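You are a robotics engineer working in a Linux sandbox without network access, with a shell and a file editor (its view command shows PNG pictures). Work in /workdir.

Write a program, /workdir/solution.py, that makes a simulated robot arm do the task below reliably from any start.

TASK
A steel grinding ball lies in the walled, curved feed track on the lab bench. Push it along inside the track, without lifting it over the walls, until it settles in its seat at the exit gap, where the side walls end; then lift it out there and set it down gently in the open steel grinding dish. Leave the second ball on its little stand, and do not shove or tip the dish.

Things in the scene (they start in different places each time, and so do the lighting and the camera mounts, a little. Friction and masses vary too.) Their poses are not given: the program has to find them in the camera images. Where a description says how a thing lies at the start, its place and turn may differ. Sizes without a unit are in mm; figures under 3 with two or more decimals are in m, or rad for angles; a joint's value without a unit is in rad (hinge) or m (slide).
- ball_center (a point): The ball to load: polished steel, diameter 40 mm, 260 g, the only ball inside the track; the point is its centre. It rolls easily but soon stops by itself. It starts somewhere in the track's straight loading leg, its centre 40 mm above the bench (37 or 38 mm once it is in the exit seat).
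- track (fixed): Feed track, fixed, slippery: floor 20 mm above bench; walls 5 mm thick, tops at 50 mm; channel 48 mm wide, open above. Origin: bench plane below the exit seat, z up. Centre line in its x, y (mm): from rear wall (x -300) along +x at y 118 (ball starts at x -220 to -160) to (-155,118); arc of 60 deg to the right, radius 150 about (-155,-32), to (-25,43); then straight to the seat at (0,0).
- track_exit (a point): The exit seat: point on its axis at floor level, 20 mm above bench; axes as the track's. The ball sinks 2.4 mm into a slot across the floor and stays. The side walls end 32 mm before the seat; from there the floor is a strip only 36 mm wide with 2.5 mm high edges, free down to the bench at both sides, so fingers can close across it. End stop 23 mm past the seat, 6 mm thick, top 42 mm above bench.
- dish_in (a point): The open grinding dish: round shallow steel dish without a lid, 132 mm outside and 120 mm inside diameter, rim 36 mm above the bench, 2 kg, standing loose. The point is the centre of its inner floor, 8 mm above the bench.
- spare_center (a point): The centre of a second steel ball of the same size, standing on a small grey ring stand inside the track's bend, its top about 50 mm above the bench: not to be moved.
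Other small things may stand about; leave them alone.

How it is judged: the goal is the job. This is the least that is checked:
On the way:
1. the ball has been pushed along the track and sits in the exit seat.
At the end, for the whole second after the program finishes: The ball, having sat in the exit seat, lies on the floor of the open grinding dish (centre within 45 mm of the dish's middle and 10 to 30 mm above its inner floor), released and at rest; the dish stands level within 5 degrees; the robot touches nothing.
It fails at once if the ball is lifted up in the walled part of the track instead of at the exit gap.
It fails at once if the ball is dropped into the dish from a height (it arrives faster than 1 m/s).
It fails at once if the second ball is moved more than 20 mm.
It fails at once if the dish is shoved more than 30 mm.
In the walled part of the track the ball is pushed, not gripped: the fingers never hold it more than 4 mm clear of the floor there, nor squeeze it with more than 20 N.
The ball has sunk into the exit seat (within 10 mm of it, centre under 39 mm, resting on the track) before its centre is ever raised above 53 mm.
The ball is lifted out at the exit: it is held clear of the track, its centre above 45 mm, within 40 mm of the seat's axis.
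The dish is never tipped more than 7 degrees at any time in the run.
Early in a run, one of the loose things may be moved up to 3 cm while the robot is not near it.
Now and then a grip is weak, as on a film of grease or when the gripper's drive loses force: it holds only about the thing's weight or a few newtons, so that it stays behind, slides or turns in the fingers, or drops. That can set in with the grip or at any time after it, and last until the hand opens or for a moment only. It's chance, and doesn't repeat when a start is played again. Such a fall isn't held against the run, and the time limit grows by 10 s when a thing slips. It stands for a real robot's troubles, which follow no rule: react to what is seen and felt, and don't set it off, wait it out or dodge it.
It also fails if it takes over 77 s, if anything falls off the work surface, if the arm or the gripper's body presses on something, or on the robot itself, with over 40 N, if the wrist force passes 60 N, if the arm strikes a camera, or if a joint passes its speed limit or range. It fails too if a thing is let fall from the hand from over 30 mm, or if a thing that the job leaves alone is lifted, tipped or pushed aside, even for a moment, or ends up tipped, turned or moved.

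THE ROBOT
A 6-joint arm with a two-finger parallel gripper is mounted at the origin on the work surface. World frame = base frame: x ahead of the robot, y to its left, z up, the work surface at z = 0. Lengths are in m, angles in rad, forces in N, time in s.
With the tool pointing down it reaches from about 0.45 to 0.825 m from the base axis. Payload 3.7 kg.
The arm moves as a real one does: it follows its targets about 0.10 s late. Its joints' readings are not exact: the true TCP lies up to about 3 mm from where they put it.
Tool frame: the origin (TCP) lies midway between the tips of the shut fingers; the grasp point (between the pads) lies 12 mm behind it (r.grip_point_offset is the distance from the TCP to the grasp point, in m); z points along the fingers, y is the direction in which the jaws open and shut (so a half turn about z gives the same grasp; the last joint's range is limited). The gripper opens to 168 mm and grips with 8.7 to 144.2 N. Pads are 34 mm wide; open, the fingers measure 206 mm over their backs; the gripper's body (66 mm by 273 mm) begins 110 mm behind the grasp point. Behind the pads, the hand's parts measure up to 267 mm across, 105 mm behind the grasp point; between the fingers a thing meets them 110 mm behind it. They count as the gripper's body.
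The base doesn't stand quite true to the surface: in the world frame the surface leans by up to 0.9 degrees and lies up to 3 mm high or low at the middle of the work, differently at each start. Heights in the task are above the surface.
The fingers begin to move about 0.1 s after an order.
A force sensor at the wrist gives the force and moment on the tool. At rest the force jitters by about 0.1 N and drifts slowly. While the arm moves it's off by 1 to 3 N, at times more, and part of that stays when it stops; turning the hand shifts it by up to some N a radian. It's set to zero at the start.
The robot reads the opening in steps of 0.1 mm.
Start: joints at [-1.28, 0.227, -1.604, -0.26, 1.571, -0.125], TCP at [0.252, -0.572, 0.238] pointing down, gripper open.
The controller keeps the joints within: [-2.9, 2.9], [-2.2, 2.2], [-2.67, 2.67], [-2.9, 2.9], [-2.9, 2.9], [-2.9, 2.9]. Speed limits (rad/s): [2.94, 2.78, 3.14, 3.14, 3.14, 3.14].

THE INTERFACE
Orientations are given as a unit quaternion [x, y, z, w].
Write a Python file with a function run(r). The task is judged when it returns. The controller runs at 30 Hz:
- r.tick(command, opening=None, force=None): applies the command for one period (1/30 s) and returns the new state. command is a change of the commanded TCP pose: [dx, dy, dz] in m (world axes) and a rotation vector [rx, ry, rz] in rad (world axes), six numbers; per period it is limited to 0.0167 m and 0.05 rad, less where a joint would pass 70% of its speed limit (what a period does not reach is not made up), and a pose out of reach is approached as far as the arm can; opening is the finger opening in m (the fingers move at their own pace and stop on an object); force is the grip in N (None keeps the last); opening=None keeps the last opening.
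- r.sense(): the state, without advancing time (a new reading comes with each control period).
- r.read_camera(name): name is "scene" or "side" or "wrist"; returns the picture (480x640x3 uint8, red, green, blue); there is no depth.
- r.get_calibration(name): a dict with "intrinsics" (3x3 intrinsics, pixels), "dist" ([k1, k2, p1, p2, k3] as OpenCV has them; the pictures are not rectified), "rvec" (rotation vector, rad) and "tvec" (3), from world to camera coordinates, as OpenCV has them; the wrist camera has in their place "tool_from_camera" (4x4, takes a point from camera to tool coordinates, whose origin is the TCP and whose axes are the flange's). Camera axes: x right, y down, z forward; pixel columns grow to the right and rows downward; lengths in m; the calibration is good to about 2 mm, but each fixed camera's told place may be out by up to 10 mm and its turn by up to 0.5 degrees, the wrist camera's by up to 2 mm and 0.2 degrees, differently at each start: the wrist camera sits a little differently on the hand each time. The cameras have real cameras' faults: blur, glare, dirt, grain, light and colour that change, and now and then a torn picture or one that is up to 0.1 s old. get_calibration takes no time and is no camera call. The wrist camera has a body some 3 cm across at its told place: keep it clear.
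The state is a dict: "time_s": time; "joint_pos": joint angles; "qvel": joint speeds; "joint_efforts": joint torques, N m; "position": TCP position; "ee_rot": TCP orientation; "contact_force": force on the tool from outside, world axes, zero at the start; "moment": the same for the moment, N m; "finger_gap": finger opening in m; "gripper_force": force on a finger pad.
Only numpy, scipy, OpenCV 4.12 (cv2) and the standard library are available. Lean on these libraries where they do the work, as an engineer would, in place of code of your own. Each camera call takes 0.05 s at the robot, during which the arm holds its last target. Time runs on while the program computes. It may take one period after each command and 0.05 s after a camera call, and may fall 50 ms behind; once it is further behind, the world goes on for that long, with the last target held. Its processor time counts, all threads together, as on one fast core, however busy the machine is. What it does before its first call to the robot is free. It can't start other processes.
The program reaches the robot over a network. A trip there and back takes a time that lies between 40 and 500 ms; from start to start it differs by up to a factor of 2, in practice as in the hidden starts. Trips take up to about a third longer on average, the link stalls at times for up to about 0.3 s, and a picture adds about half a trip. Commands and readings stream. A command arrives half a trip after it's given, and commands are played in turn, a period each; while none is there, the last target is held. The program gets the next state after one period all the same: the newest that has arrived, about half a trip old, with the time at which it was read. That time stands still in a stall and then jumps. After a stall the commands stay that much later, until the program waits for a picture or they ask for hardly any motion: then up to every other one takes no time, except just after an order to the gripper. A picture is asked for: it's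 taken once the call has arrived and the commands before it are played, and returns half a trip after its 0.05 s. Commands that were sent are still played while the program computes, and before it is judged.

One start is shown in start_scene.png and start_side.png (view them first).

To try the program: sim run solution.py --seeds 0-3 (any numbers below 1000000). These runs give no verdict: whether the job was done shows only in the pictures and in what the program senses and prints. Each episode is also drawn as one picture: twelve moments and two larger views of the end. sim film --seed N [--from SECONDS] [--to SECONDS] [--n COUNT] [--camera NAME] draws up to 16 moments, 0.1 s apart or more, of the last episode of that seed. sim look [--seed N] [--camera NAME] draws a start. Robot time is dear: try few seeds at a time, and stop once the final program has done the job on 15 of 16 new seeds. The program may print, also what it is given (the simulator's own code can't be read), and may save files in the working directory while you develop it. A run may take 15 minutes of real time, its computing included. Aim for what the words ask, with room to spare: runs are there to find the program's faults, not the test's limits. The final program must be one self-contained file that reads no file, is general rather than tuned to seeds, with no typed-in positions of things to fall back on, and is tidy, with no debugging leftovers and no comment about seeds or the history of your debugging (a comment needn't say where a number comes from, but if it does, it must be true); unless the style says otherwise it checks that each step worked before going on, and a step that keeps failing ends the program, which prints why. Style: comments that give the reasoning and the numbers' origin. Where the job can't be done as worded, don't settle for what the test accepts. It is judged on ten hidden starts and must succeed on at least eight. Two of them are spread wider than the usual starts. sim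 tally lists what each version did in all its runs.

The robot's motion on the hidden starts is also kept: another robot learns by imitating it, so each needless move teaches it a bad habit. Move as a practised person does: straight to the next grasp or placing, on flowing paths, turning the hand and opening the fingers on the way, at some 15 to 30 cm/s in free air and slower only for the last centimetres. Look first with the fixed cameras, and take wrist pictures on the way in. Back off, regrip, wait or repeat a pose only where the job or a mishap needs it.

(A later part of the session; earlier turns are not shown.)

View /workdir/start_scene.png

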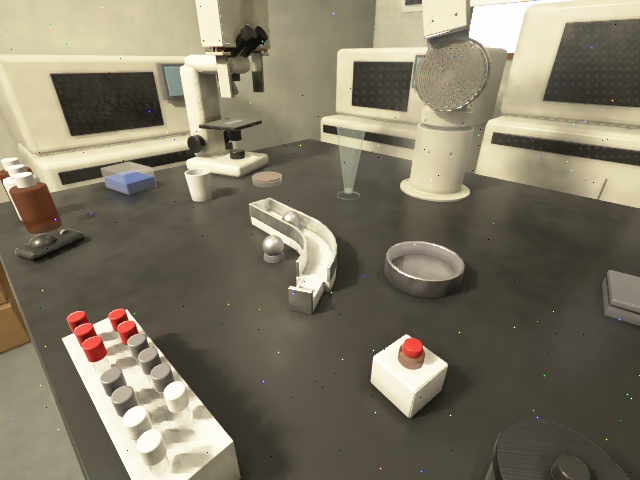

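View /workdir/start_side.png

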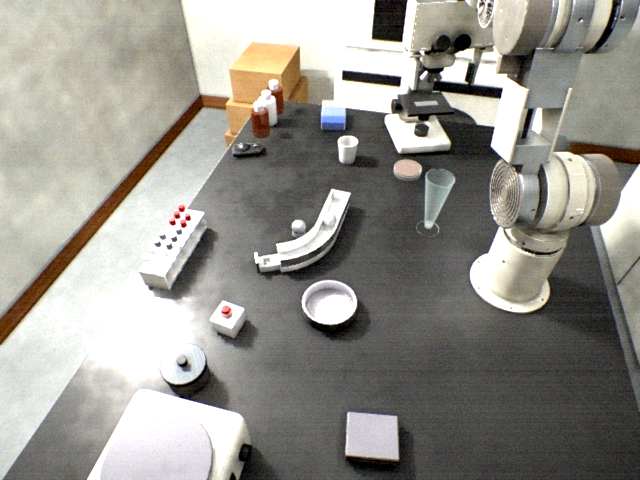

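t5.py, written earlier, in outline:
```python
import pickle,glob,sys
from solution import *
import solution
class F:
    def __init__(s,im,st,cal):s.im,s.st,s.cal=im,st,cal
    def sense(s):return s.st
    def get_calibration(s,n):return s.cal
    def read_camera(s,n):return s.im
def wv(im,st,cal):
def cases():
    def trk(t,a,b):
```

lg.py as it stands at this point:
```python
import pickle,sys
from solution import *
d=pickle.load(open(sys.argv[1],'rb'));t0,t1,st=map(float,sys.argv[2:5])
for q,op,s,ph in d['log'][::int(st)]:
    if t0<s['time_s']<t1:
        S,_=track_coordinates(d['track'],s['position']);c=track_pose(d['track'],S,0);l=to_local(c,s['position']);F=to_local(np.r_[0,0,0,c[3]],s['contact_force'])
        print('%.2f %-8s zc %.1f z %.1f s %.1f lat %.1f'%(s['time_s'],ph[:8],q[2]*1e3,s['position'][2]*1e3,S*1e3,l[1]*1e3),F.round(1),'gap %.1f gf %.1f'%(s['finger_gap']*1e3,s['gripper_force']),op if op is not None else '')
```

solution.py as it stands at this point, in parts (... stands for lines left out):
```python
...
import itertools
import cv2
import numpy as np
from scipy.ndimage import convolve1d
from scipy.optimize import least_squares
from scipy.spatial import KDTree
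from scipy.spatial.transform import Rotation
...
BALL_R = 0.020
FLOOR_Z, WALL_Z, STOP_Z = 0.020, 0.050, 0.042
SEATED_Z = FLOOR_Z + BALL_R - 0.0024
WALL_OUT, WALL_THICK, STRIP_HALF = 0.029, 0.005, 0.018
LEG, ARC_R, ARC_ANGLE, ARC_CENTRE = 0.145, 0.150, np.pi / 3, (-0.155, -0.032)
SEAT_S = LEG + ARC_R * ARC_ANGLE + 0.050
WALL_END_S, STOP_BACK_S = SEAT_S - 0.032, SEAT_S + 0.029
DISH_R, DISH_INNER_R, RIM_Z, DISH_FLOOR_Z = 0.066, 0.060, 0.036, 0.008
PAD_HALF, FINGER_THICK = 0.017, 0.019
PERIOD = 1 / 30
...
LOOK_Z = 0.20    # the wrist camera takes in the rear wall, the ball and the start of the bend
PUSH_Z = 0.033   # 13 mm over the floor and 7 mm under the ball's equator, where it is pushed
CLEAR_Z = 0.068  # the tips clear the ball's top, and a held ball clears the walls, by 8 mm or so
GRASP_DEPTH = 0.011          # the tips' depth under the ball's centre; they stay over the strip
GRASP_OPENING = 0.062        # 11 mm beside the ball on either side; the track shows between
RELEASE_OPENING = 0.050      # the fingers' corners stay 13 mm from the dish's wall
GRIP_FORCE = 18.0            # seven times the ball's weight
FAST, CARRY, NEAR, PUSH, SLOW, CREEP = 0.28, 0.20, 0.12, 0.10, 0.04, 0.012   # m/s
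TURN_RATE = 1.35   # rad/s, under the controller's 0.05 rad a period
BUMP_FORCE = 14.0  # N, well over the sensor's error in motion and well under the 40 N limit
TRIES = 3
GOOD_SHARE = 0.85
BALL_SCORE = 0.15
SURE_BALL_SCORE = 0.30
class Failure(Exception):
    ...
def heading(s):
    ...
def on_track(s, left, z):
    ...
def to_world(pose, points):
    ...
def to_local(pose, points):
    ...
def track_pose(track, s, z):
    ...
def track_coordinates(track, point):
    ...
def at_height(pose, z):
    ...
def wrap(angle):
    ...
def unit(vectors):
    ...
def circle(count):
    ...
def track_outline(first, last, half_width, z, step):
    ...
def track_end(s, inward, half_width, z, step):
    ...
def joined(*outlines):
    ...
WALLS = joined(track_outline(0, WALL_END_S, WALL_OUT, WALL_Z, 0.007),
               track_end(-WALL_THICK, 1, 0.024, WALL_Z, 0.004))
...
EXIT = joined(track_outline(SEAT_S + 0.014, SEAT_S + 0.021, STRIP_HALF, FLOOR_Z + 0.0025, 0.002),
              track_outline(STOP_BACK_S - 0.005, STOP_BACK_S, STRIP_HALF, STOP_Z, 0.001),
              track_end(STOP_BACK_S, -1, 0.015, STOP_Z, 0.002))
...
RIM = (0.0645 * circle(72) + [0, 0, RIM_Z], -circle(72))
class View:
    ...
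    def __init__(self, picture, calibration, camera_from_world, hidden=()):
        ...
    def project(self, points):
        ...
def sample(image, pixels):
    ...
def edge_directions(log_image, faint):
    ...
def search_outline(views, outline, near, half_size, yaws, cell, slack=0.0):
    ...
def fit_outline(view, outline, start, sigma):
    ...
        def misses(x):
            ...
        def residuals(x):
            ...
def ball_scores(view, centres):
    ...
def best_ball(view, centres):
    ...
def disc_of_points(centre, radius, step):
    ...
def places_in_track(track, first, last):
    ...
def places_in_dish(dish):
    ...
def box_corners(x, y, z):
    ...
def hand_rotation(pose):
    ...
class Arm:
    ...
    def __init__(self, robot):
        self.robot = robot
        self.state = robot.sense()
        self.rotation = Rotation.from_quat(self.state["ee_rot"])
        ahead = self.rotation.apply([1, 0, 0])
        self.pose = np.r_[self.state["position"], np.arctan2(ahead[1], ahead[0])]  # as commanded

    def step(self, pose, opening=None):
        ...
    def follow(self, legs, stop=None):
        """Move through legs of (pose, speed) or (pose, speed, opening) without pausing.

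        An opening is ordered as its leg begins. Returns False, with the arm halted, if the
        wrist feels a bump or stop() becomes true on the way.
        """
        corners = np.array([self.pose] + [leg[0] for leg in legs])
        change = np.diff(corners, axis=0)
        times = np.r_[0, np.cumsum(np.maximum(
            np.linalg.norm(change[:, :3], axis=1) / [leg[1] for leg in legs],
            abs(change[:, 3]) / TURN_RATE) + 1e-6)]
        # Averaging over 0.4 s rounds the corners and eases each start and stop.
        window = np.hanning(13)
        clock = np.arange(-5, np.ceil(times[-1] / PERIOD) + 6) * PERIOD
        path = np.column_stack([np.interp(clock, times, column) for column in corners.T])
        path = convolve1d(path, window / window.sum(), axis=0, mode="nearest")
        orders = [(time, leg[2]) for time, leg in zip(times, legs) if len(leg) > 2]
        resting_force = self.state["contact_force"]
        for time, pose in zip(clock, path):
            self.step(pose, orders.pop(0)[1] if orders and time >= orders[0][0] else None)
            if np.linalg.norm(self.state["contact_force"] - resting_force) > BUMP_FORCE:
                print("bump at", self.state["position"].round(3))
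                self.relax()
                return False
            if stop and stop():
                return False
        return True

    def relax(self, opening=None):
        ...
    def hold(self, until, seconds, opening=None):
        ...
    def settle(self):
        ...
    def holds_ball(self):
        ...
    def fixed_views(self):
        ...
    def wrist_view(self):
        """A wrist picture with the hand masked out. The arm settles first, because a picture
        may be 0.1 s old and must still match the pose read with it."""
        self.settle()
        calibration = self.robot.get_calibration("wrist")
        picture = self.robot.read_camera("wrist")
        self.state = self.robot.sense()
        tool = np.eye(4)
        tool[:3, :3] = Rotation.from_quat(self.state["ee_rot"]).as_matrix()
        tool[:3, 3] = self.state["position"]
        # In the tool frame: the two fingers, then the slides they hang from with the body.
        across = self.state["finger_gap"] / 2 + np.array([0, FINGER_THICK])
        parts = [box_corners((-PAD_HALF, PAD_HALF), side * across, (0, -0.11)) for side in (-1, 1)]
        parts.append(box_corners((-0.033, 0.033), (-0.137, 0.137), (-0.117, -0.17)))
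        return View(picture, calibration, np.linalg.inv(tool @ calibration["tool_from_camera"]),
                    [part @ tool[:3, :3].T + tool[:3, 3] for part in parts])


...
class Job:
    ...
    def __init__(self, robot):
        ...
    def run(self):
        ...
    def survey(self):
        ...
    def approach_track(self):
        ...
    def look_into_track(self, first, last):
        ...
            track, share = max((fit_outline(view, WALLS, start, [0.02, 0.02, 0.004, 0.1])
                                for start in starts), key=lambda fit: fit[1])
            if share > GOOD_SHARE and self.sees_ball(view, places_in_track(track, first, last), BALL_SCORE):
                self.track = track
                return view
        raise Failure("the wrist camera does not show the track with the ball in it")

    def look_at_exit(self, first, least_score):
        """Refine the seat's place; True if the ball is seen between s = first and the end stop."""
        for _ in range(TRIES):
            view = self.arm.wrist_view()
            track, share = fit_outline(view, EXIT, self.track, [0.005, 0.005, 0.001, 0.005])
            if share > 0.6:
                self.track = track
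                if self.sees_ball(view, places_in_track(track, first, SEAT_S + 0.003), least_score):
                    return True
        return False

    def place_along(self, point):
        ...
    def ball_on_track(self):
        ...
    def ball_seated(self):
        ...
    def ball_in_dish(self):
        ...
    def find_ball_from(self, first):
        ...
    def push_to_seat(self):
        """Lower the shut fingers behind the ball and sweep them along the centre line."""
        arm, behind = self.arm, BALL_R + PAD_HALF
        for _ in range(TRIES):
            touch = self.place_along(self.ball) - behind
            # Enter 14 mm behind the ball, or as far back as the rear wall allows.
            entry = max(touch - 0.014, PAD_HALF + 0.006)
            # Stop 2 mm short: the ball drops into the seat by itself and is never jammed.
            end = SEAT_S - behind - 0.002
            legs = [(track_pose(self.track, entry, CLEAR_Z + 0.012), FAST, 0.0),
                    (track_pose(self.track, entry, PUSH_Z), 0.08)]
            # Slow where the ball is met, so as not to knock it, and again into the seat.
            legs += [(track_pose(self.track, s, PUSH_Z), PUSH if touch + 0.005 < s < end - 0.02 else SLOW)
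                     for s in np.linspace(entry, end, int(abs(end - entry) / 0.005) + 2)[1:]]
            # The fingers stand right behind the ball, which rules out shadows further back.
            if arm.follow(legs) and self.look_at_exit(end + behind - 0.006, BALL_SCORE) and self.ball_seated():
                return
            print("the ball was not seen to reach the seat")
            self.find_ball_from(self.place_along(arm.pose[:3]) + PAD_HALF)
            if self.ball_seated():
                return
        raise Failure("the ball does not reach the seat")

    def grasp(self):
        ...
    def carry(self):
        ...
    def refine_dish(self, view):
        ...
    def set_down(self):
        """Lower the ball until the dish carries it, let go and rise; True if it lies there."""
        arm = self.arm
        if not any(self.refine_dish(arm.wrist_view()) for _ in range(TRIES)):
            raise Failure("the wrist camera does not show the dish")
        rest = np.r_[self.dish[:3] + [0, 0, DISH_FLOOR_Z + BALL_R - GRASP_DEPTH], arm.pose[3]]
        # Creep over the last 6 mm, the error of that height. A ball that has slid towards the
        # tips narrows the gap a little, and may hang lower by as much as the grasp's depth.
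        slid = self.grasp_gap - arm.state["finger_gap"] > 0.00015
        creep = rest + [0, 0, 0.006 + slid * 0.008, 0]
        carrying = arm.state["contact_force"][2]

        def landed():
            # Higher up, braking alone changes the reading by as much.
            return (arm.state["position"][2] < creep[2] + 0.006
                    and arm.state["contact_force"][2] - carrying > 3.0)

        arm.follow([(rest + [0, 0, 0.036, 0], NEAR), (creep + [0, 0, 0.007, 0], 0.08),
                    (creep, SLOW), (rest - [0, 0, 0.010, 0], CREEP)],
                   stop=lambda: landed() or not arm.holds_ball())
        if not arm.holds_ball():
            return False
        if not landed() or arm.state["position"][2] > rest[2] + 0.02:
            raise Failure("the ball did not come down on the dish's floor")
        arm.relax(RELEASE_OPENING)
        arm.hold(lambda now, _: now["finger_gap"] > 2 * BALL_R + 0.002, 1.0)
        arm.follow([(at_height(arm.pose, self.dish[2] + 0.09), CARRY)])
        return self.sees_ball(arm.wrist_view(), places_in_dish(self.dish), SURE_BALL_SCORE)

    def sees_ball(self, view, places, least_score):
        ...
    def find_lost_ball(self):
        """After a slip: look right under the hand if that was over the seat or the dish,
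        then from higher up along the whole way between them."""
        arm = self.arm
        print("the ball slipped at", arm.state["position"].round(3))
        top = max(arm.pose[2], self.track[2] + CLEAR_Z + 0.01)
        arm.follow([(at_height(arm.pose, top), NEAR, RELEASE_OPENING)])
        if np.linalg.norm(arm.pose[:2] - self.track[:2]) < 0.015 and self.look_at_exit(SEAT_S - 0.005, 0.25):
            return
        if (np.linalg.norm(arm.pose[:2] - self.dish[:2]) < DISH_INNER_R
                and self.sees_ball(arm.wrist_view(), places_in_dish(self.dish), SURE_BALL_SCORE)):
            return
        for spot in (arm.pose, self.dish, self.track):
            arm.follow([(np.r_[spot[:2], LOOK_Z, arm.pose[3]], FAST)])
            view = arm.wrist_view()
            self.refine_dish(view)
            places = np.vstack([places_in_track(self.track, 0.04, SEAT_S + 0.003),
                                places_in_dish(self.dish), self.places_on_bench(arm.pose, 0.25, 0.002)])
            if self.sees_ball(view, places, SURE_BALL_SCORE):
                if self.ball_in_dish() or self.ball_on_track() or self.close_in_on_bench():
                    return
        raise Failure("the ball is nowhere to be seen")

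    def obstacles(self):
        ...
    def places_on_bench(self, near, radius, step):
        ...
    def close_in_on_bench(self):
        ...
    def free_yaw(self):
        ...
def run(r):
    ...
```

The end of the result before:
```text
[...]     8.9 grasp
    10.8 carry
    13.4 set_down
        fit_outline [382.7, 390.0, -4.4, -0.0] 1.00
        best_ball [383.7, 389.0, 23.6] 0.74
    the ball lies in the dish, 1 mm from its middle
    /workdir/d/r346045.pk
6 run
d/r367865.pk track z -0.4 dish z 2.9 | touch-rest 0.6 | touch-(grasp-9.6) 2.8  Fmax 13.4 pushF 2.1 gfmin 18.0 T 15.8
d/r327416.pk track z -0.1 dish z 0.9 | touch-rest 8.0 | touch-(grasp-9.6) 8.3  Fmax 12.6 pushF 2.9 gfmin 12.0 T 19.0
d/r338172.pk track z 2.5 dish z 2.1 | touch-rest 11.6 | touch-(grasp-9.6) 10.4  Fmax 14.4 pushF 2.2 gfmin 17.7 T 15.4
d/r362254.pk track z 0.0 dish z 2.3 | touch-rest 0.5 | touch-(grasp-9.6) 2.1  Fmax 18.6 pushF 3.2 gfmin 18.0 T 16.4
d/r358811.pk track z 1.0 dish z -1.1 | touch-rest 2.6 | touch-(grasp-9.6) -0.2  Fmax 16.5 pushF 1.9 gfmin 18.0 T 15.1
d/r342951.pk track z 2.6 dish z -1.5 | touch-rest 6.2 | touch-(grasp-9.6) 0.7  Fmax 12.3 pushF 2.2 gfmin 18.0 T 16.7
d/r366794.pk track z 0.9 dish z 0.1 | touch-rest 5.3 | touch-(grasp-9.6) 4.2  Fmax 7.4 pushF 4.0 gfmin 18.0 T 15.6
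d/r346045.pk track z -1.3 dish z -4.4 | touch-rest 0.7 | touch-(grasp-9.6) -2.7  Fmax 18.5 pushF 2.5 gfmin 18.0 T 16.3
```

```bash
cd /workdir; cat > t9.py <<'E'
from t5 import *
import os
out=[]
for f in sorted(glob.glob('d/r*.pk'),key=os.path.getmtime):
    d=pickle.load(open(f,'rb'));S=[s for s in d['shots'] if s[0]=='wrist'];cal=d['cal']['wrist']
    v0=wv(S[0][1],S[0][2],cal);v=wv(S[1][1],S[1][2],cal)
    p,_=search_outline([v0],WALLS,d['track'],.02,[0],.002)
    t0,_=fit_outline(v0,WALLS,p,[.02,.02,.004,.1]);t,_=fit_outline(v,EXIT,t0,[.005,.005,.001,.005])
    def Rm(a):return np.array([[np.cos(a),-np.sin(a)],[np.sin(a),np.cos(a)]])
    e=np.linalg.solve(Rm(t0[3]-np.pi/3)-Rm(t0[3]),t[:2]-t0[:2])
    g=v.gray[285:360,250:410];c=[np.abs(g[:,80+k-40:80+k+41]-g[:,80+k-40:80+k+41][:,::-1]).mean() for k in range(-10,11)]
    col=np.abs(np.diff(v.gray[315:340,320:340].mean(1)))
    T=np.linalg.inv(cal['tool_from_camera']);pu=View(S[1][1],cal,T).project(np.array([.017,0,-.065]))
    prof=v.gray[315:340,320:340].mean(1);rid=2*prof[2:-2]-prof[:-4]-prof[4:]
    print(f,'e',(e*1e3).round(1),'sym',330+np.argmin(c)-10,'ridge',317+rid.argmax(),pu.round(1),'finger s-end %.1f'%((track_coordinates(t,S[1][2]['position'])[0]-SEAT_S+.037)*1e3))
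    b,sc=best_ball(v,places_in_track(t,SEAT_S-.008,SEAT_S+.003))
    im=cv2.resize(S[1][1][160:300,260:400,::-1],None,fx=3,fy=3,interpolation=2)
    P=lambda x:tuple(((v.project(x)-[260,160]+.5)*3).astype(int))
    seat=to_world(t,np.array([0,0,SEATED_Z]))
    cv2.circle(im,P(b),int(3*432*.02/np.linalg.norm(b-v.eye)),(0,255,0),1);cv2.circle(im,P(seat),int(3*432*.02/np.linalg.norm(b-v.eye)),(0,0,255),1)
    out.append(im)
cv2.imwrite('m.png',np.vstack([np.hstack(out[:4]),np.hstack(out[4:8])]))
E
python3 t9.py; python3 lg.py d/r327416.pk 10.9 12.6 1
```

View /workdir/m.png

```text
d/r367865.pk e [-4.6 -2.3] sym 333 ridge 327 [331.3 324.4] finger s-end 1.9
d/r327416.pk e [-1.9  2.4] sym 329 ridge 326 [331.3 324.4] finger s-end -3.1
d/r338172.pk e [-1.1  0.2] sym 340 ridge 325 [331.3 324.4] finger s-end -2.1
d/r362254.pk e [-2.  -0.2] sym 331 ridge 325 [331.3 324.4] finger s-end -1.1
d/r358811.pk e [-1.  -0.3] sym 335 ridge 324 [331.3 324.4] finger s-end -1.6
d/r342951.pk e [-3.1  0.9] sym 331 ridge 337 [331.3 324.4] finger s-end -1.6
d/r366794.pk e [-1.5  1.3] sym 328 ridge 325 [331.3 324.4] finger s-end -2.6
d/r346045.pk e [-3.7 -1.5] sym 334 ridge 326 [331.3 324.4] finger s-end 0.9
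10.91 grasp    zc 26.4 z 27.1 s 350.5 lat -0.4 [1.  0.4 0. ] gap 51.2 gf 0.0 
10.94 grasp    zc 26.4 z 27.2 s 350.5 lat -0.5 [0.9 0.5 0.1] gap 46.3 gf 0.0 
10.97 grasp    zc 26.4 z 27.2 s 350.5 lat -0.5 [0.9 0.4 0.1] gap 41.4 gf 0.0 
11.01 grasp    zc 26.4 z 27.2 s 350.5 lat -0.5 [2.2 0.8 0.4] gap 39.1 gf 18.0 
11.04 grasp    zc 26.4 z 27.2 s 350.5 lat -0.5 [1.1 0.5 0.4] gap 39.1 gf 18.0 
11.07 carry    zc 26.4 z 27.2 s 350.5 lat -0.5 [1.2 0.3 0.4] gap 39.1 gf 18.0 
11.11 carry    zc 26.5 z 27.2 s 350.5 lat -0.5 [1.3 0.3 0.5] gap 39.1 gf 18.0 
11.14 carry    zc 26.7 z 27.2 s 350.5 lat -0.5 [1.3 0.2 0.5] gap 39.1 gf 18.0 
11.18 carry    zc 27.2 z 27.1 s 350.5 lat -0.5 [1.3 0.1 0.6] gap 39.1 gf 18.0 
11.21 carry    zc 28.3 z 27.1 s 350.5 lat -0.5 [1.1 0.3 0.7] gap 39.2 gf 14.3 
11.24 carry    zc 29.9 z 27.2 s 350.5 lat -0.5 [1.1 0.4 0.1] gap 39.2 gf 13.1 
11.28 carry    zc 32.3 z 27.2 s 350.5 lat -0.5 [ 1.3  0.4 -1.4] gap 39.2 gf 12.8 
11.31 carry    zc 35.2 z 27.4 s 350.5 lat -0.4 [ 1.6  0.4 -1.4] gap 39.2 gf 12.8 
11.34 carry    zc 38.7 z 27.8 s 350.0 lat -0.2 [ 1.8  0.5 -1.9] gap 39.2 gf 12.8 
11.38 carry    zc 42.5 z 28.5 s 349.5 lat 0.2 [ 1.7 -0.4 -2.2] gap 39.2 gf 12.7 
11.41 carry    zc 46.4 z 29.8 s 349.5 lat 0.6 [ 1.3 -0.6 -3.7] gap 39.2 gf 12.7 
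11.44 carry    zc 50.4 z 31.8 s 349.0 lat 0.9 [-0.2 -0.9 -3.4] gap 39.1 gf 12.7 
11.47 carry    zc 54.2 z 34.9 s 348.5 lat 0.8 [ 0.6 -1.7 -1.5] gap 38.6 gf 12.0 
11.51 carry    zc 57.8 z 39.1 s 349.0 lat 0.3 [-0.4 -1.8  4.2] gap 36.2 gf 12.8 
11.54 carry    zc 60.9 z 44.1 s 350.0 lat -0.4 [-1.2  1.3 13.7] gap 29.8 gf 13.6 
11.57 find_los zc 60.9 z 49.5 s 350.5 lat -1.1 [ 1.3 -0.3  3.4] gap 19.4 gf 1.0 
11.61 find_los zc 61.0 z 54.1 s 351.0 lat -1.3 [0.4 0.4 1.2] gap 10.1 gf 0.0 
11.64 find_los zc 61.2 z 58.1 s 350.5 lat -1.0 [-0.3  0.   1.1] gap 4.9 gf 0.0 
11.68 find_los zc 61.7 z 61.6 s 351.0 lat -0.6 [-0.5  0.6  1.3] gap 2.5 gf 0.0 
11.71 find_los zc 62.8 z 64.1 s 351.5 lat -0.4 [0.1 0.3 2.4] gap 1.2 gf 0.0 
11.74 find_los zc 64.4 z 65.4 s 351.5 lat -0.1 [1.1 0.3 2.5] gap 0.7 gf 0.0 0.05
11.78 find_los zc 66.6 z 65.5 s 351.5 lat 0.3 [1.3 0.7 1.5] gap 0.4 gf 0.0 
11.81 find_los zc 69.1 z 64.9 s 351.5 lat 0.9 [ 1.   0.8 -0.1] gap 0.4 gf 0.0 
11.84 find_los zc 71.6 z 64.3 s 350.5 lat 1.6 [0.3 0.6 0.2] gap 0.4 gf 0.0 
11.88 find_los zc 73.8 z 63.9 s 350.0 lat 2.2 [ 0.1  0.8 -1.1] gap 0.7 gf 0.0 
11.91 find_los zc 68.9 z 64.1 s 349.5 lat 2.8 [ 0.5  1.1 -1.6] gap 3.1 gf 0.0 
11.94 find_los zc 63.9 z 65.3 s 349.0 lat 3.0 [ 0.4  0.4 -1.8] gap 6.8 gf 0.0 
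11.97 find_los zc 63.9 z 67.4 s 349.5 lat 3.0 [-0.7  0.2 -0.9] gap 11.3 gf 0.0 
12.01 find_los zc 63.9 z 69.9 s 350.0 lat 2.2 [ 0.9 -0.8  2.6] gap 16.1 gf 0.0 
12.04 find_los zc 63.9 z 71.4 s 351.5 lat 1.2 [ 1.6 -0.1  3.3] gap 21.1 gf 0.0 
12.07 find_los zc 63.9 z 71.3 s 352.0 lat 0.5 [ 2.2 -0.3  3.1] gap 26.2 gf 0.0 
12.11 find_los zc 63.9 z 69.6 s 352.0 lat 0.6 [1.7 0.1 1. ] gap 31.4 gf 0.0 
12.14 find_los zc 63.9 z 67.3 s 351.0 lat 1.3 [ 1.4  0.9 -0.6] gap 36.6 gf 0.0 
12.18 find_los zc 63.9 z 65.2 s 350.5 lat 2.0 [ 0.4  1.3 -1.2] gap 41.8 gf 0.0 
12.21 find_los zc 63.9 z 63.7 s 350.0 lat 2.6 [ 0.6  1.1 -1. ] gap 45.9 gf 0.0 
12.24 find_los zc 63.9 z 63.0 s 349.5 lat 2.8 [ 0.5  1.3 -0.9] gap 48.0 gf 0.0 
12.28 find_los zc 63.9 z 62.9 s 349.5 lat 2.8 [ 0.7  1.1 -0.8] gap 48.9 gf 0.0 
12.45 grasp    zc 63.9 z 63.6 s 350.0 lat 2.3 [0.6 0.7 0.5] gap 50.0 gf 0.0 
12.48 grasp    zc 63.9 z 63.7 s 350.0 lat 2.2 [0.5 0.9 0.5] gap 50.0 gf 0.0 
12.52 grasp    zc 64.0 z 63.9 s 350.0 lat 2.1 [0.6 1.  0.8] gap 50.0 gf 0.0 
12.55 grasp    zc 64.0 z 64.0 s 350.0 lat 2.0 [0.8 0.7 0.7] gap 50.0 gf 0.0 
12.58 grasp    zc 63.8 z 64.1 s 350.0 lat 2.0 [0.8 0.9 0.4] gap 50.0 gf 0.0
```

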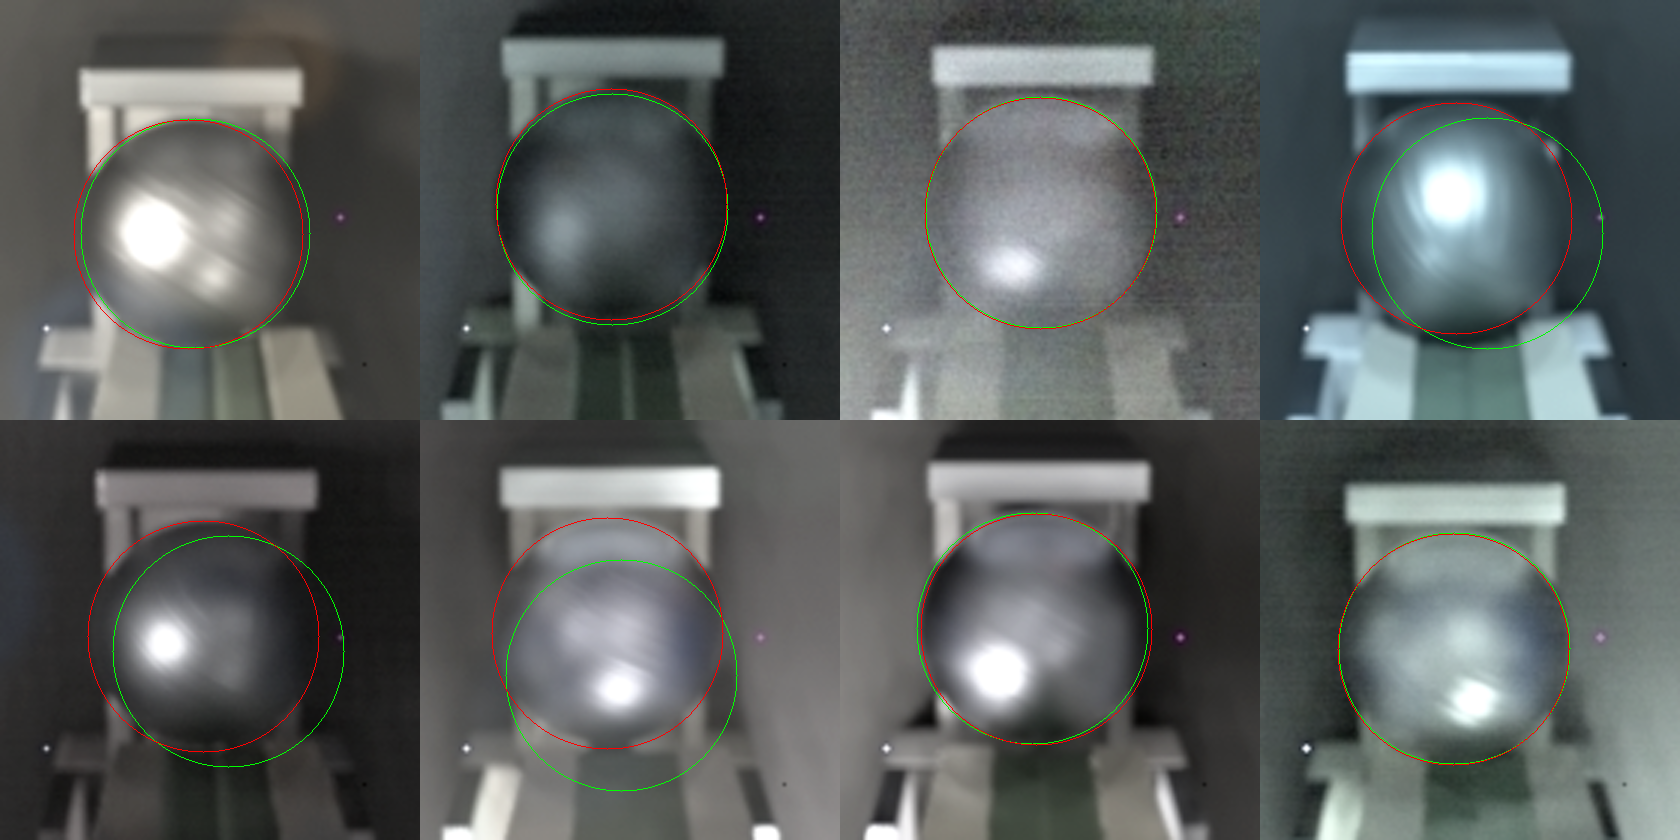

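```bash
cd /workdir; python3 - <<'E'
s=open('solution.py').read()
def rep(a,b):
    global s
    assert s.count(a)==1,a
    s=s.replace(a,b)
rep("""        resting_force = self.state["contact_force"]
""","")
rep("- resting_force) > BUMP","- self.resting_force) > BUMP")
rep("""  # as commanded
""","""  # as commanded
        self.resting_force = self.state["contact_force"]  # renewed at each wrist picture: it drifts
""")
rep("""        self.state = self.robot.sense()
        tool""","""        self.state = self.robot.sense()
        self.resting_force = self.state["contact_force"]
        tool""")
rep("for time, leg in zip(times, legs) if","for time, leg in zip([clock[0], *times[1:]], legs) if")
rep("def look_at_exit(self, first, least_score):","def look_at_exit(self, least_score):")
rep("True if the ball is seen between s = first and the end stop.","True if the ball is seen in it.")
rep("places_in_track(track, first, SEAT_S + 0.003), least_score","places_in_track(track, SEAT_S - 0.003, SEAT_S + 0.003), least_score")
rep("""            # The fingers stand right behind the ball, which rules out shadows further back.
            if arm.follow(legs) and self.look_at_exit(end + behind - 0.006, BALL_SCORE) and self.ball_seated():
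""","""            # Seated: the ball shows there, and the fingers have brought it past the slot's edge.
            if (arm.follow(legs) and self.look_at_exit(BALL_SCORE)
                    and self.place_along(arm.state["position"]) + behind > SEAT_S - 0.007):
""")
rep("self.look_at_exit(SEAT_S - 0.005, 0.25)","self.look_at_exit(0.25)")
rep("carrying = arm.state[\"contact_force\"][2]\n","")
s=s.replace("        \n        def landed","\n        def landed")
rep("[2] - carrying > 3.0","[2] - arm.resting_force[2] > 3.0")
open('solution.py','w').write(s)
E
cat > hook.py <<'E'
_st={'n':0}
def HOOK(rec,opening,force):
    if rec.phase=='carry' and _st['n']<1000:
        j=rec.job;p=j.arm.pose
        fr=np.linalg.norm(p[:2]-j.track[:2])/np.linalg.norm(j.dish[:2]-j.track[:2])
        if fr>FRAC or _st['n']:
            _st['n']+=1
            if _st['n']==1: return 0.044,force
            if _st['n']==7: _st['n']=1000;return 0.0,force
    return opening,force
E
for a in "3 0.02" "10 0.35" "5 0.6"; do set -- $a; (cat solution.py tail.py hook.py; echo FRAC=$2) > dev2.py; sim run dev2.py --seeds $1 | grep -v -E "search_out"; done
```

```text
seed 3: ran (25.47 s, 0.85 s of it while the program computed)
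  peaks (forces smoothed over 0.04 s; joint_speed as a share of its limit): {'wrist_N': 4.6, 'joint_speed': 0.37}
  printed:
    0.0 approach_track
        fit_outline [552.6, 71.7, -2.6, 1502.4] 1.00
        fit_outline [552.6, 71.6, -2.9, 1502.6] 1.00
        fit_outline [552.9, 71.8, -2.1, 1501.4] 1.00
        best_ball [418.1, -136.5, 37.4] 0.33
        best_ball [525.7, -47.8, 27.4] 0.36
    3.9 push_to_seat
        fit_outline [552.2, 72.6, -2.5, 1502.1] 0.94
        best_ball [549.3, 72.1, 35.1] 0.47
    9.0 grasp
    11.0 carry
    12.0 find_lost_ball
    the ball slipped at [0.55  0.136 0.067]
        fit_outline [542.9, 263.6, 0.5, 0.0] 1.00
        best_ball [552.9, 78.3, 35.1] 0.34
    13.6 grasp
    16.9 find_lost_ball
    the ball slipped at [0.552 0.072 0.025]
        fit_outline [551.6, 73.0, -2.4, 1502.0] 0.89
        best_ball [553.3, 70.2, 35.2] 0.27
    17.9 grasp
    20.0 find_lost_ball
    the ball slipped at [0.551 0.072 0.025]
        fit_outline [551.5, 73.0, -2.3, 1501.9] 0.89
        best_ball [552.7, 71.0, 35.3] 0.25
    21.0 grasp
    23.0 find_lost_ball
    the ball slipped at [0.551 0.072 0.025]
        fit_outline [551.5, 72.8, -2.3, 1501.7] 0.89
        best_ball [552.6, 70.9, 35.3] 0.24
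        fit_outline [551.9, 72.8, -2.2, 1501.3] 0.89
        best_ball [553.1, 70.9, 35.4] 0.27
    giving up: the ball keeps slipping from the fingers
    /workdir/d/r360708.pk
seed 3 drawn, picture: /workdir/pics/film_44_3.png
1 run
seed 10: ran (23.19 s, 1.03 s of it while the program computed)
  peaks (forces smoothed over 0.04 s; joint_speed as a share of its limit): {'wrist_N': 13.39, 'joint_speed': 0.44}
  printed:
    0.0 approach_track
        fit_outline [624.7, 85.5, 0.9, 1245.2] 1.00
        fit_outline [624.8, 85.4, 0.9, 1244.8] 1.00
        fit_outline [624.8, 85.5, 0.9, 1244.8] 1.00
        best_ball [453.4, -56.1, 40.9] 0.26
        best_ball [541.2, -28.5, 30.9] 0.51
    3.8 push_to_seat
        fit_outline [624.7, 87.5, 0.9, 1244.8] 0.94
        best_ball [624.7, 88.3, 38.5] 0.29
    8.6 grasp
    10.6 carry
    12.3 find_lost_ball
    the ball slipped at [0.559 0.264 0.069]
        fit_outline [509.7, 407.5, 3.9, -0.0] 0.98
        best_ball [540.1, 317.9, 22.4] 0.44
        best_ball [542.1, 316.9, 22.4] 0.52
    16.0 grasp
    17.6 carry
    18.9 set_down
        fit_outline [512.5, 407.1, 3.5, -0.0] 0.80
        best_ball [514.5, 408.1, 31.5] 0.73
    the ball lies in the dish, 2 mm from its middle
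    /workdir/d/r366794.pk
seed 10 drawn, picture: /workdir/pics/film_45_10.png
1 run
seed 5: ran (23.89 s, 1.01 s of it while the program computed)
  peaks (forces smoothed over 0.04 s; joint_speed as a share of its limit): {'wrist_N': 11.53, 'joint_speed': 0.41}
  printed:
    0.0 approach_track
        fit_outline [697.3, 20.1, -2.5, 1321.9] 1.00
        fit_outline [697.2, 19.9, -3.1, 1322.7] 1.00
        fit_outline [697.2, 20.0, -2.7, 1322.3] 1.00
        best_ball [530.2, -162.4, 37.5] 0.38
        best_ball [618.1, -107.3, 27.5] 0.48
    3.8 push_to_seat
        fit_outline [695.5, 19.5, -2.3, 1322.3] 0.94
        best_ball [695.7, 19.4, 35.3] 0.37
    8.8 grasp
    10.8 carry
    12.9 find_lost_ball
    the ball slipped at [0.546 0.276 0.066]
        best_ball [517.0, 316.0, 28.0] 0.24
        fit_outline [508.7, 351.3, 2.0, 0.0] 0.90
        best_ball [542.1, 269.6, 19.8] 0.41
        best_ball [542.1, 269.6, 19.8] 0.53
    17.0 grasp
    18.6 carry
    19.9 set_down
        fit_outline [505.4, 350.6, -2.2, -0.0] 0.98
        best_ball [505.4, 350.6, 25.8] 0.64
    the ball lies in the dish, 0 mm from its middle
    /workdir/d/r379420.pk
seed 5 drawn, picture: /workdir/pics/film_46_5.png
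1 run
```

```bash
cd /workdir; python3 -c "
import pickle,cv2,numpy as np
o=[]
for f in ('360708','366794','379420'):
  d=pickle.load(open(f'd/r{f}.pk','rb'));I=[s[1][...,::-1] for s in d['shots'] if s[3]=='find_lost_ball']
  o.append(np.hstack(I[-2:] if f[1]!='6' or f[2]=='6' else I[:2]))
cv2.imwrite('m.png',np.vstack(o))"
```

View /workdir/m.png

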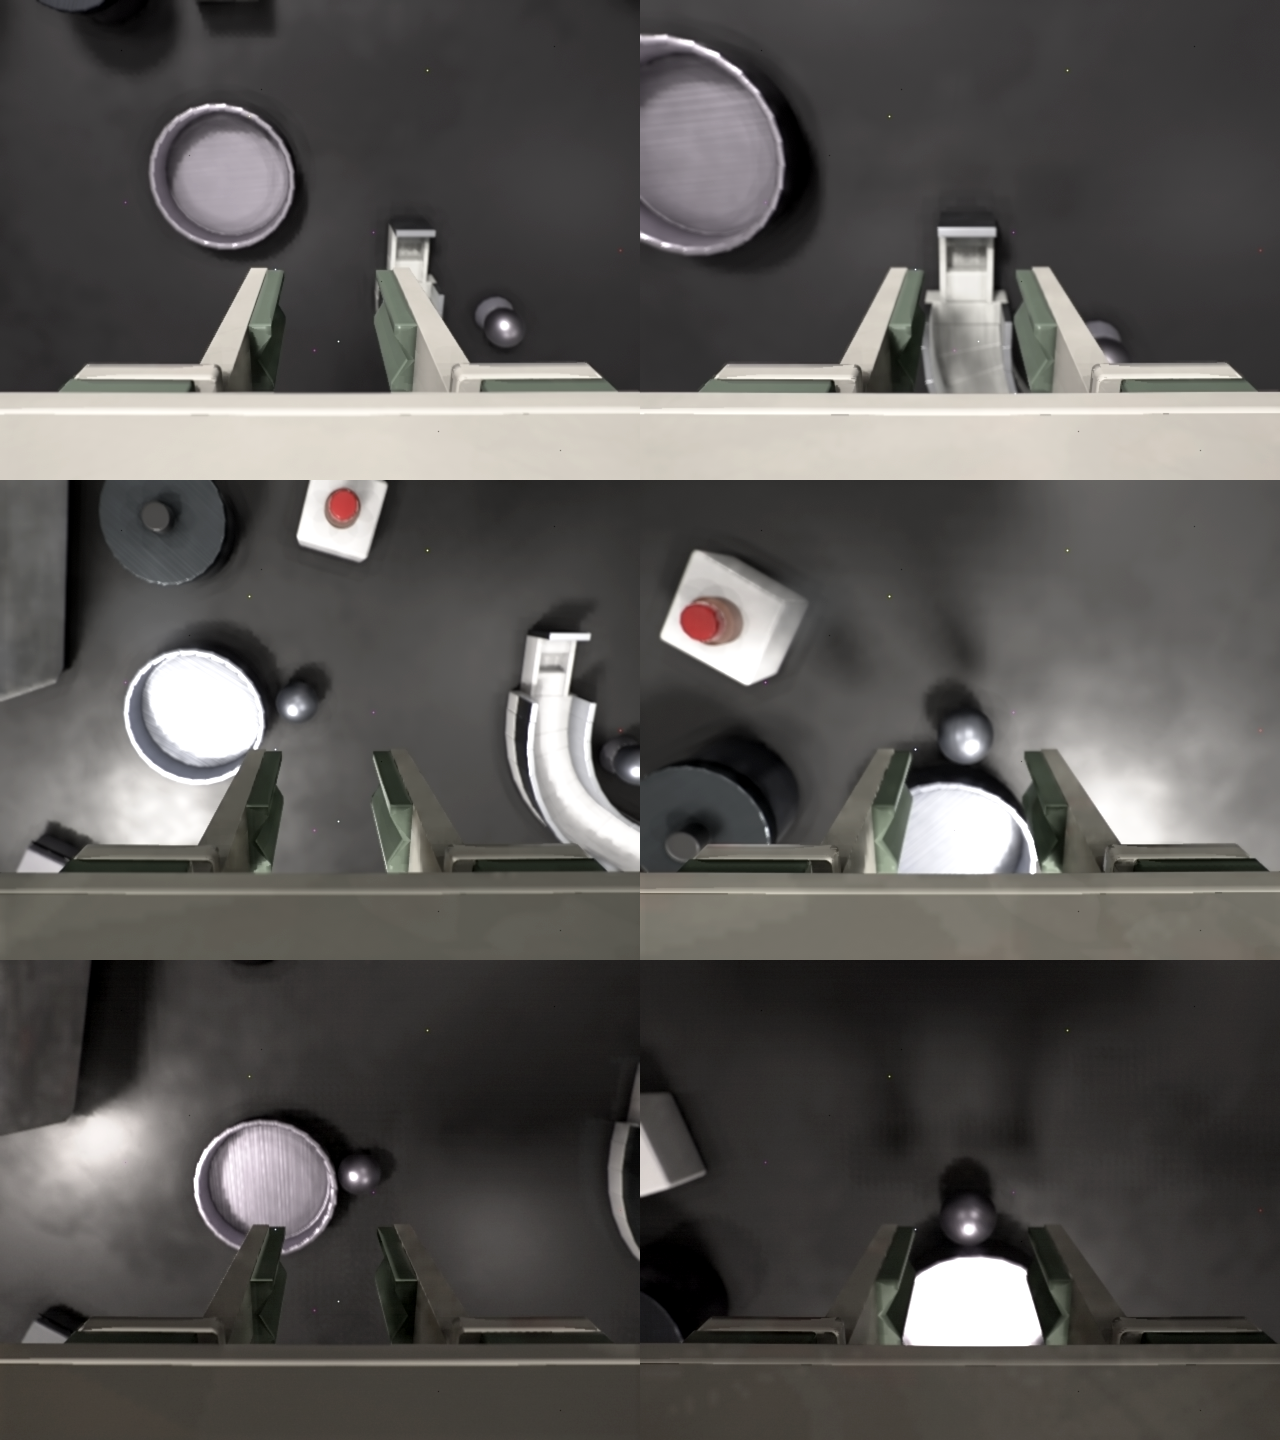

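```bash
cd /workdir; sim film --seed 3 --from 11.5 --to 13.7 --n 12 --camera side
```

View /workdir/pics/film_44_3.png

```text
picture: /workdir/pics/part_2_3.png
```

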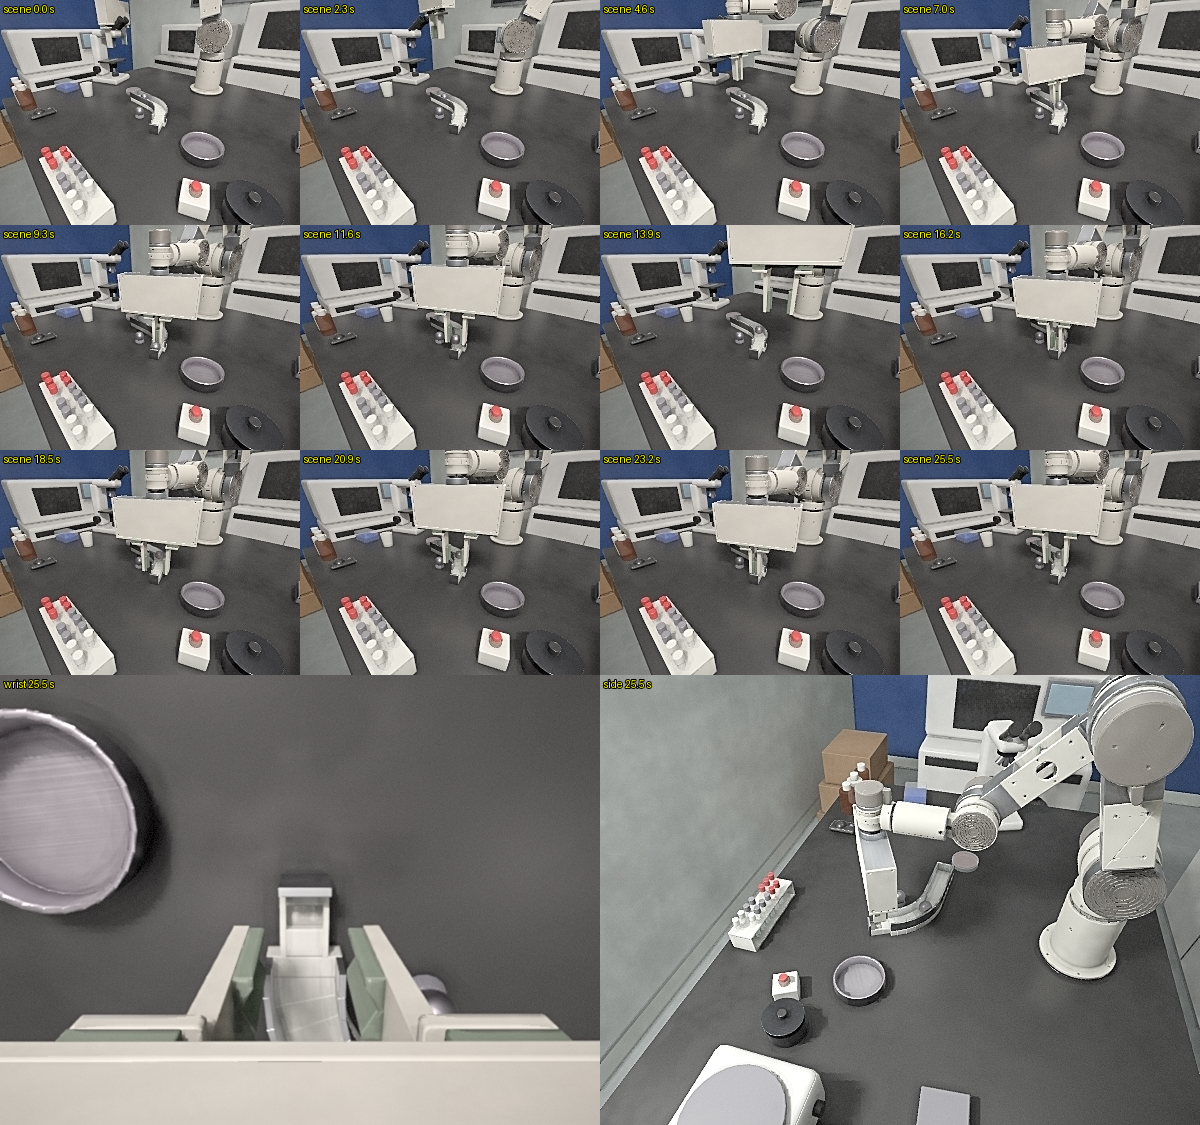

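```bash
cd /workdir; cat > t10.py <<'E'
from t5 import *
SIDES=track_outline(SEAT_S-.008,SEAT_S+.008,STRIP_HALF,FLOOR_Z+.0025,.001)
def ev(v,t):
    t,sh=fit_outline(v,EXIT,t,[.005,.005,.001,.005]);b=best_ball(v,places_in_track(t,SEAT_S-.003,SEAT_S+.003))[1]
    return '%.2f sides %.2f ball %.2f'%(sh,fit_outline(v,SIDES,t,[1e-4]*4)[1],b)
for k in range(4):
    d=pickle.load(open(f'd/w{k}.pk','rb'));V=[wv(*s,d['c_wrist']) for s in d['shots']]
    p,_=search_outline([V[0]],WALLS,np.r_[d['o'],0,d['yaw']],.03,np.radians(np.arange(-6,6.1,1.5)),.002);t,_=fit_outline(V[0],WALLS,p,[.02,.02,.004,.1])
    print('empty',ev(V[3],t),'|',ev(V[4],t))
for f in sorted(glob.glob('d/r*.pk')+glob.glob('d/old/r*.pk')):
    d=pickle.load(open(f,'rb'))
    for n,im,s,ph in d['shots']:
        if n=='wrist' and np.linalg.norm(s['position'][:2]-d['track'][:2])<.09: print(f,ph,s['position'][2].round(2),ev(wv(im,s,d['cal']['wrist']),d['track']))
E
python3 t10.py
```

```text
empty 1.00 sides 1.00 ball 0.09 | 0.89 sides 1.00 ball 0.10
empty 1.00 sides 1.00 ball 0.14 | 0.94 sides 1.00 ball 0.23
empty 0.97 sides 1.00 ball 0.16 | 0.89 sides 1.00 ball 0.24
empty 0.97 sides 1.00 ball 0.15 | 0.94 sides 1.00 ball 0.18
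d/old/r315653.pk push_to_seat 0.04 0.94 sides 0.41 ball 0.23
d/old/r315653.pk push_to_seat 0.2 1.00 sides 0.06 ball 0.34
d/old/r315653.pk push_to_seat 0.04 0.94 sides 0.32 ball 0.29
d/old/r327416.pk push_to_seat 0.03 0.94 sides 0.21 ball 0.29
d/old/r338172.pk push_to_seat 0.04 0.94 sides 0.29 ball 0.37
d/old/r347917.pk push_to_seat 0.04 0.94 sides 0.21 ball 0.37
d/old/r360708.pk push_to_seat 0.03 0.94 sides 0.32 ball 0.43
d/old/r367865.pk push_to_seat 0.03 0.94 sides 0.18 ball 0.31
d/old/r379420.pk push_to_seat 0.03 0.92 sides 0.21 ball 0.33
d/r327416.pk push_to_seat 0.03 0.94 sides 0.12 ball 0.33
d/r327416.pk find_lost_ball 0.06 0.89 sides 0.15 ball 0.36
d/r338172.pk push_to_seat 0.04 0.94 sides 0.24 ball 0.29
d/r342951.pk push_to_seat 0.04 0.94 sides 0.09 ball 0.28
d/r342951.pk push_to_seat 0.2 1.00 sides 0.32 ball 0.35
d/r346045.pk push_to_seat 0.03 0.94 sides 0.24 ball 0.36
d/r358811.pk push_to_seat 0.03 0.94 sides 0.06 ball 0.26
d/r360708.pk push_to_seat 0.03 0.94 sides 0.12 ball 0.46
d/r360708.pk find_lost_ball 0.2 0.86 sides 0.91 ball 0.32
d/r360708.pk find_lost_ball 0.08 0.89 sides 1.00 ball 0.27
d/r360708.pk find_lost_ball 0.08 0.89 sides 1.00 ball 0.25
d/r360708.pk find_lost_ball 0.08 0.89 sides 1.00 ball 0.23
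d/r360708.pk find_lost_ball 0.08 0.89 sides 1.00 ball 0.27
d/r362254.pk push_to_seat 0.03 0.83 sides 0.32 ball 0.33
d/r366794.pk push_to_seat 0.03 0.94 sides 0.09 ball 0.29
d/r367865.pk push_to_seat 0.03 0.94 sides 0.21 ball 0.36
d/r379420.pk push_to_seat 0.03 0.94 sides 0.24 ball 0.37
```

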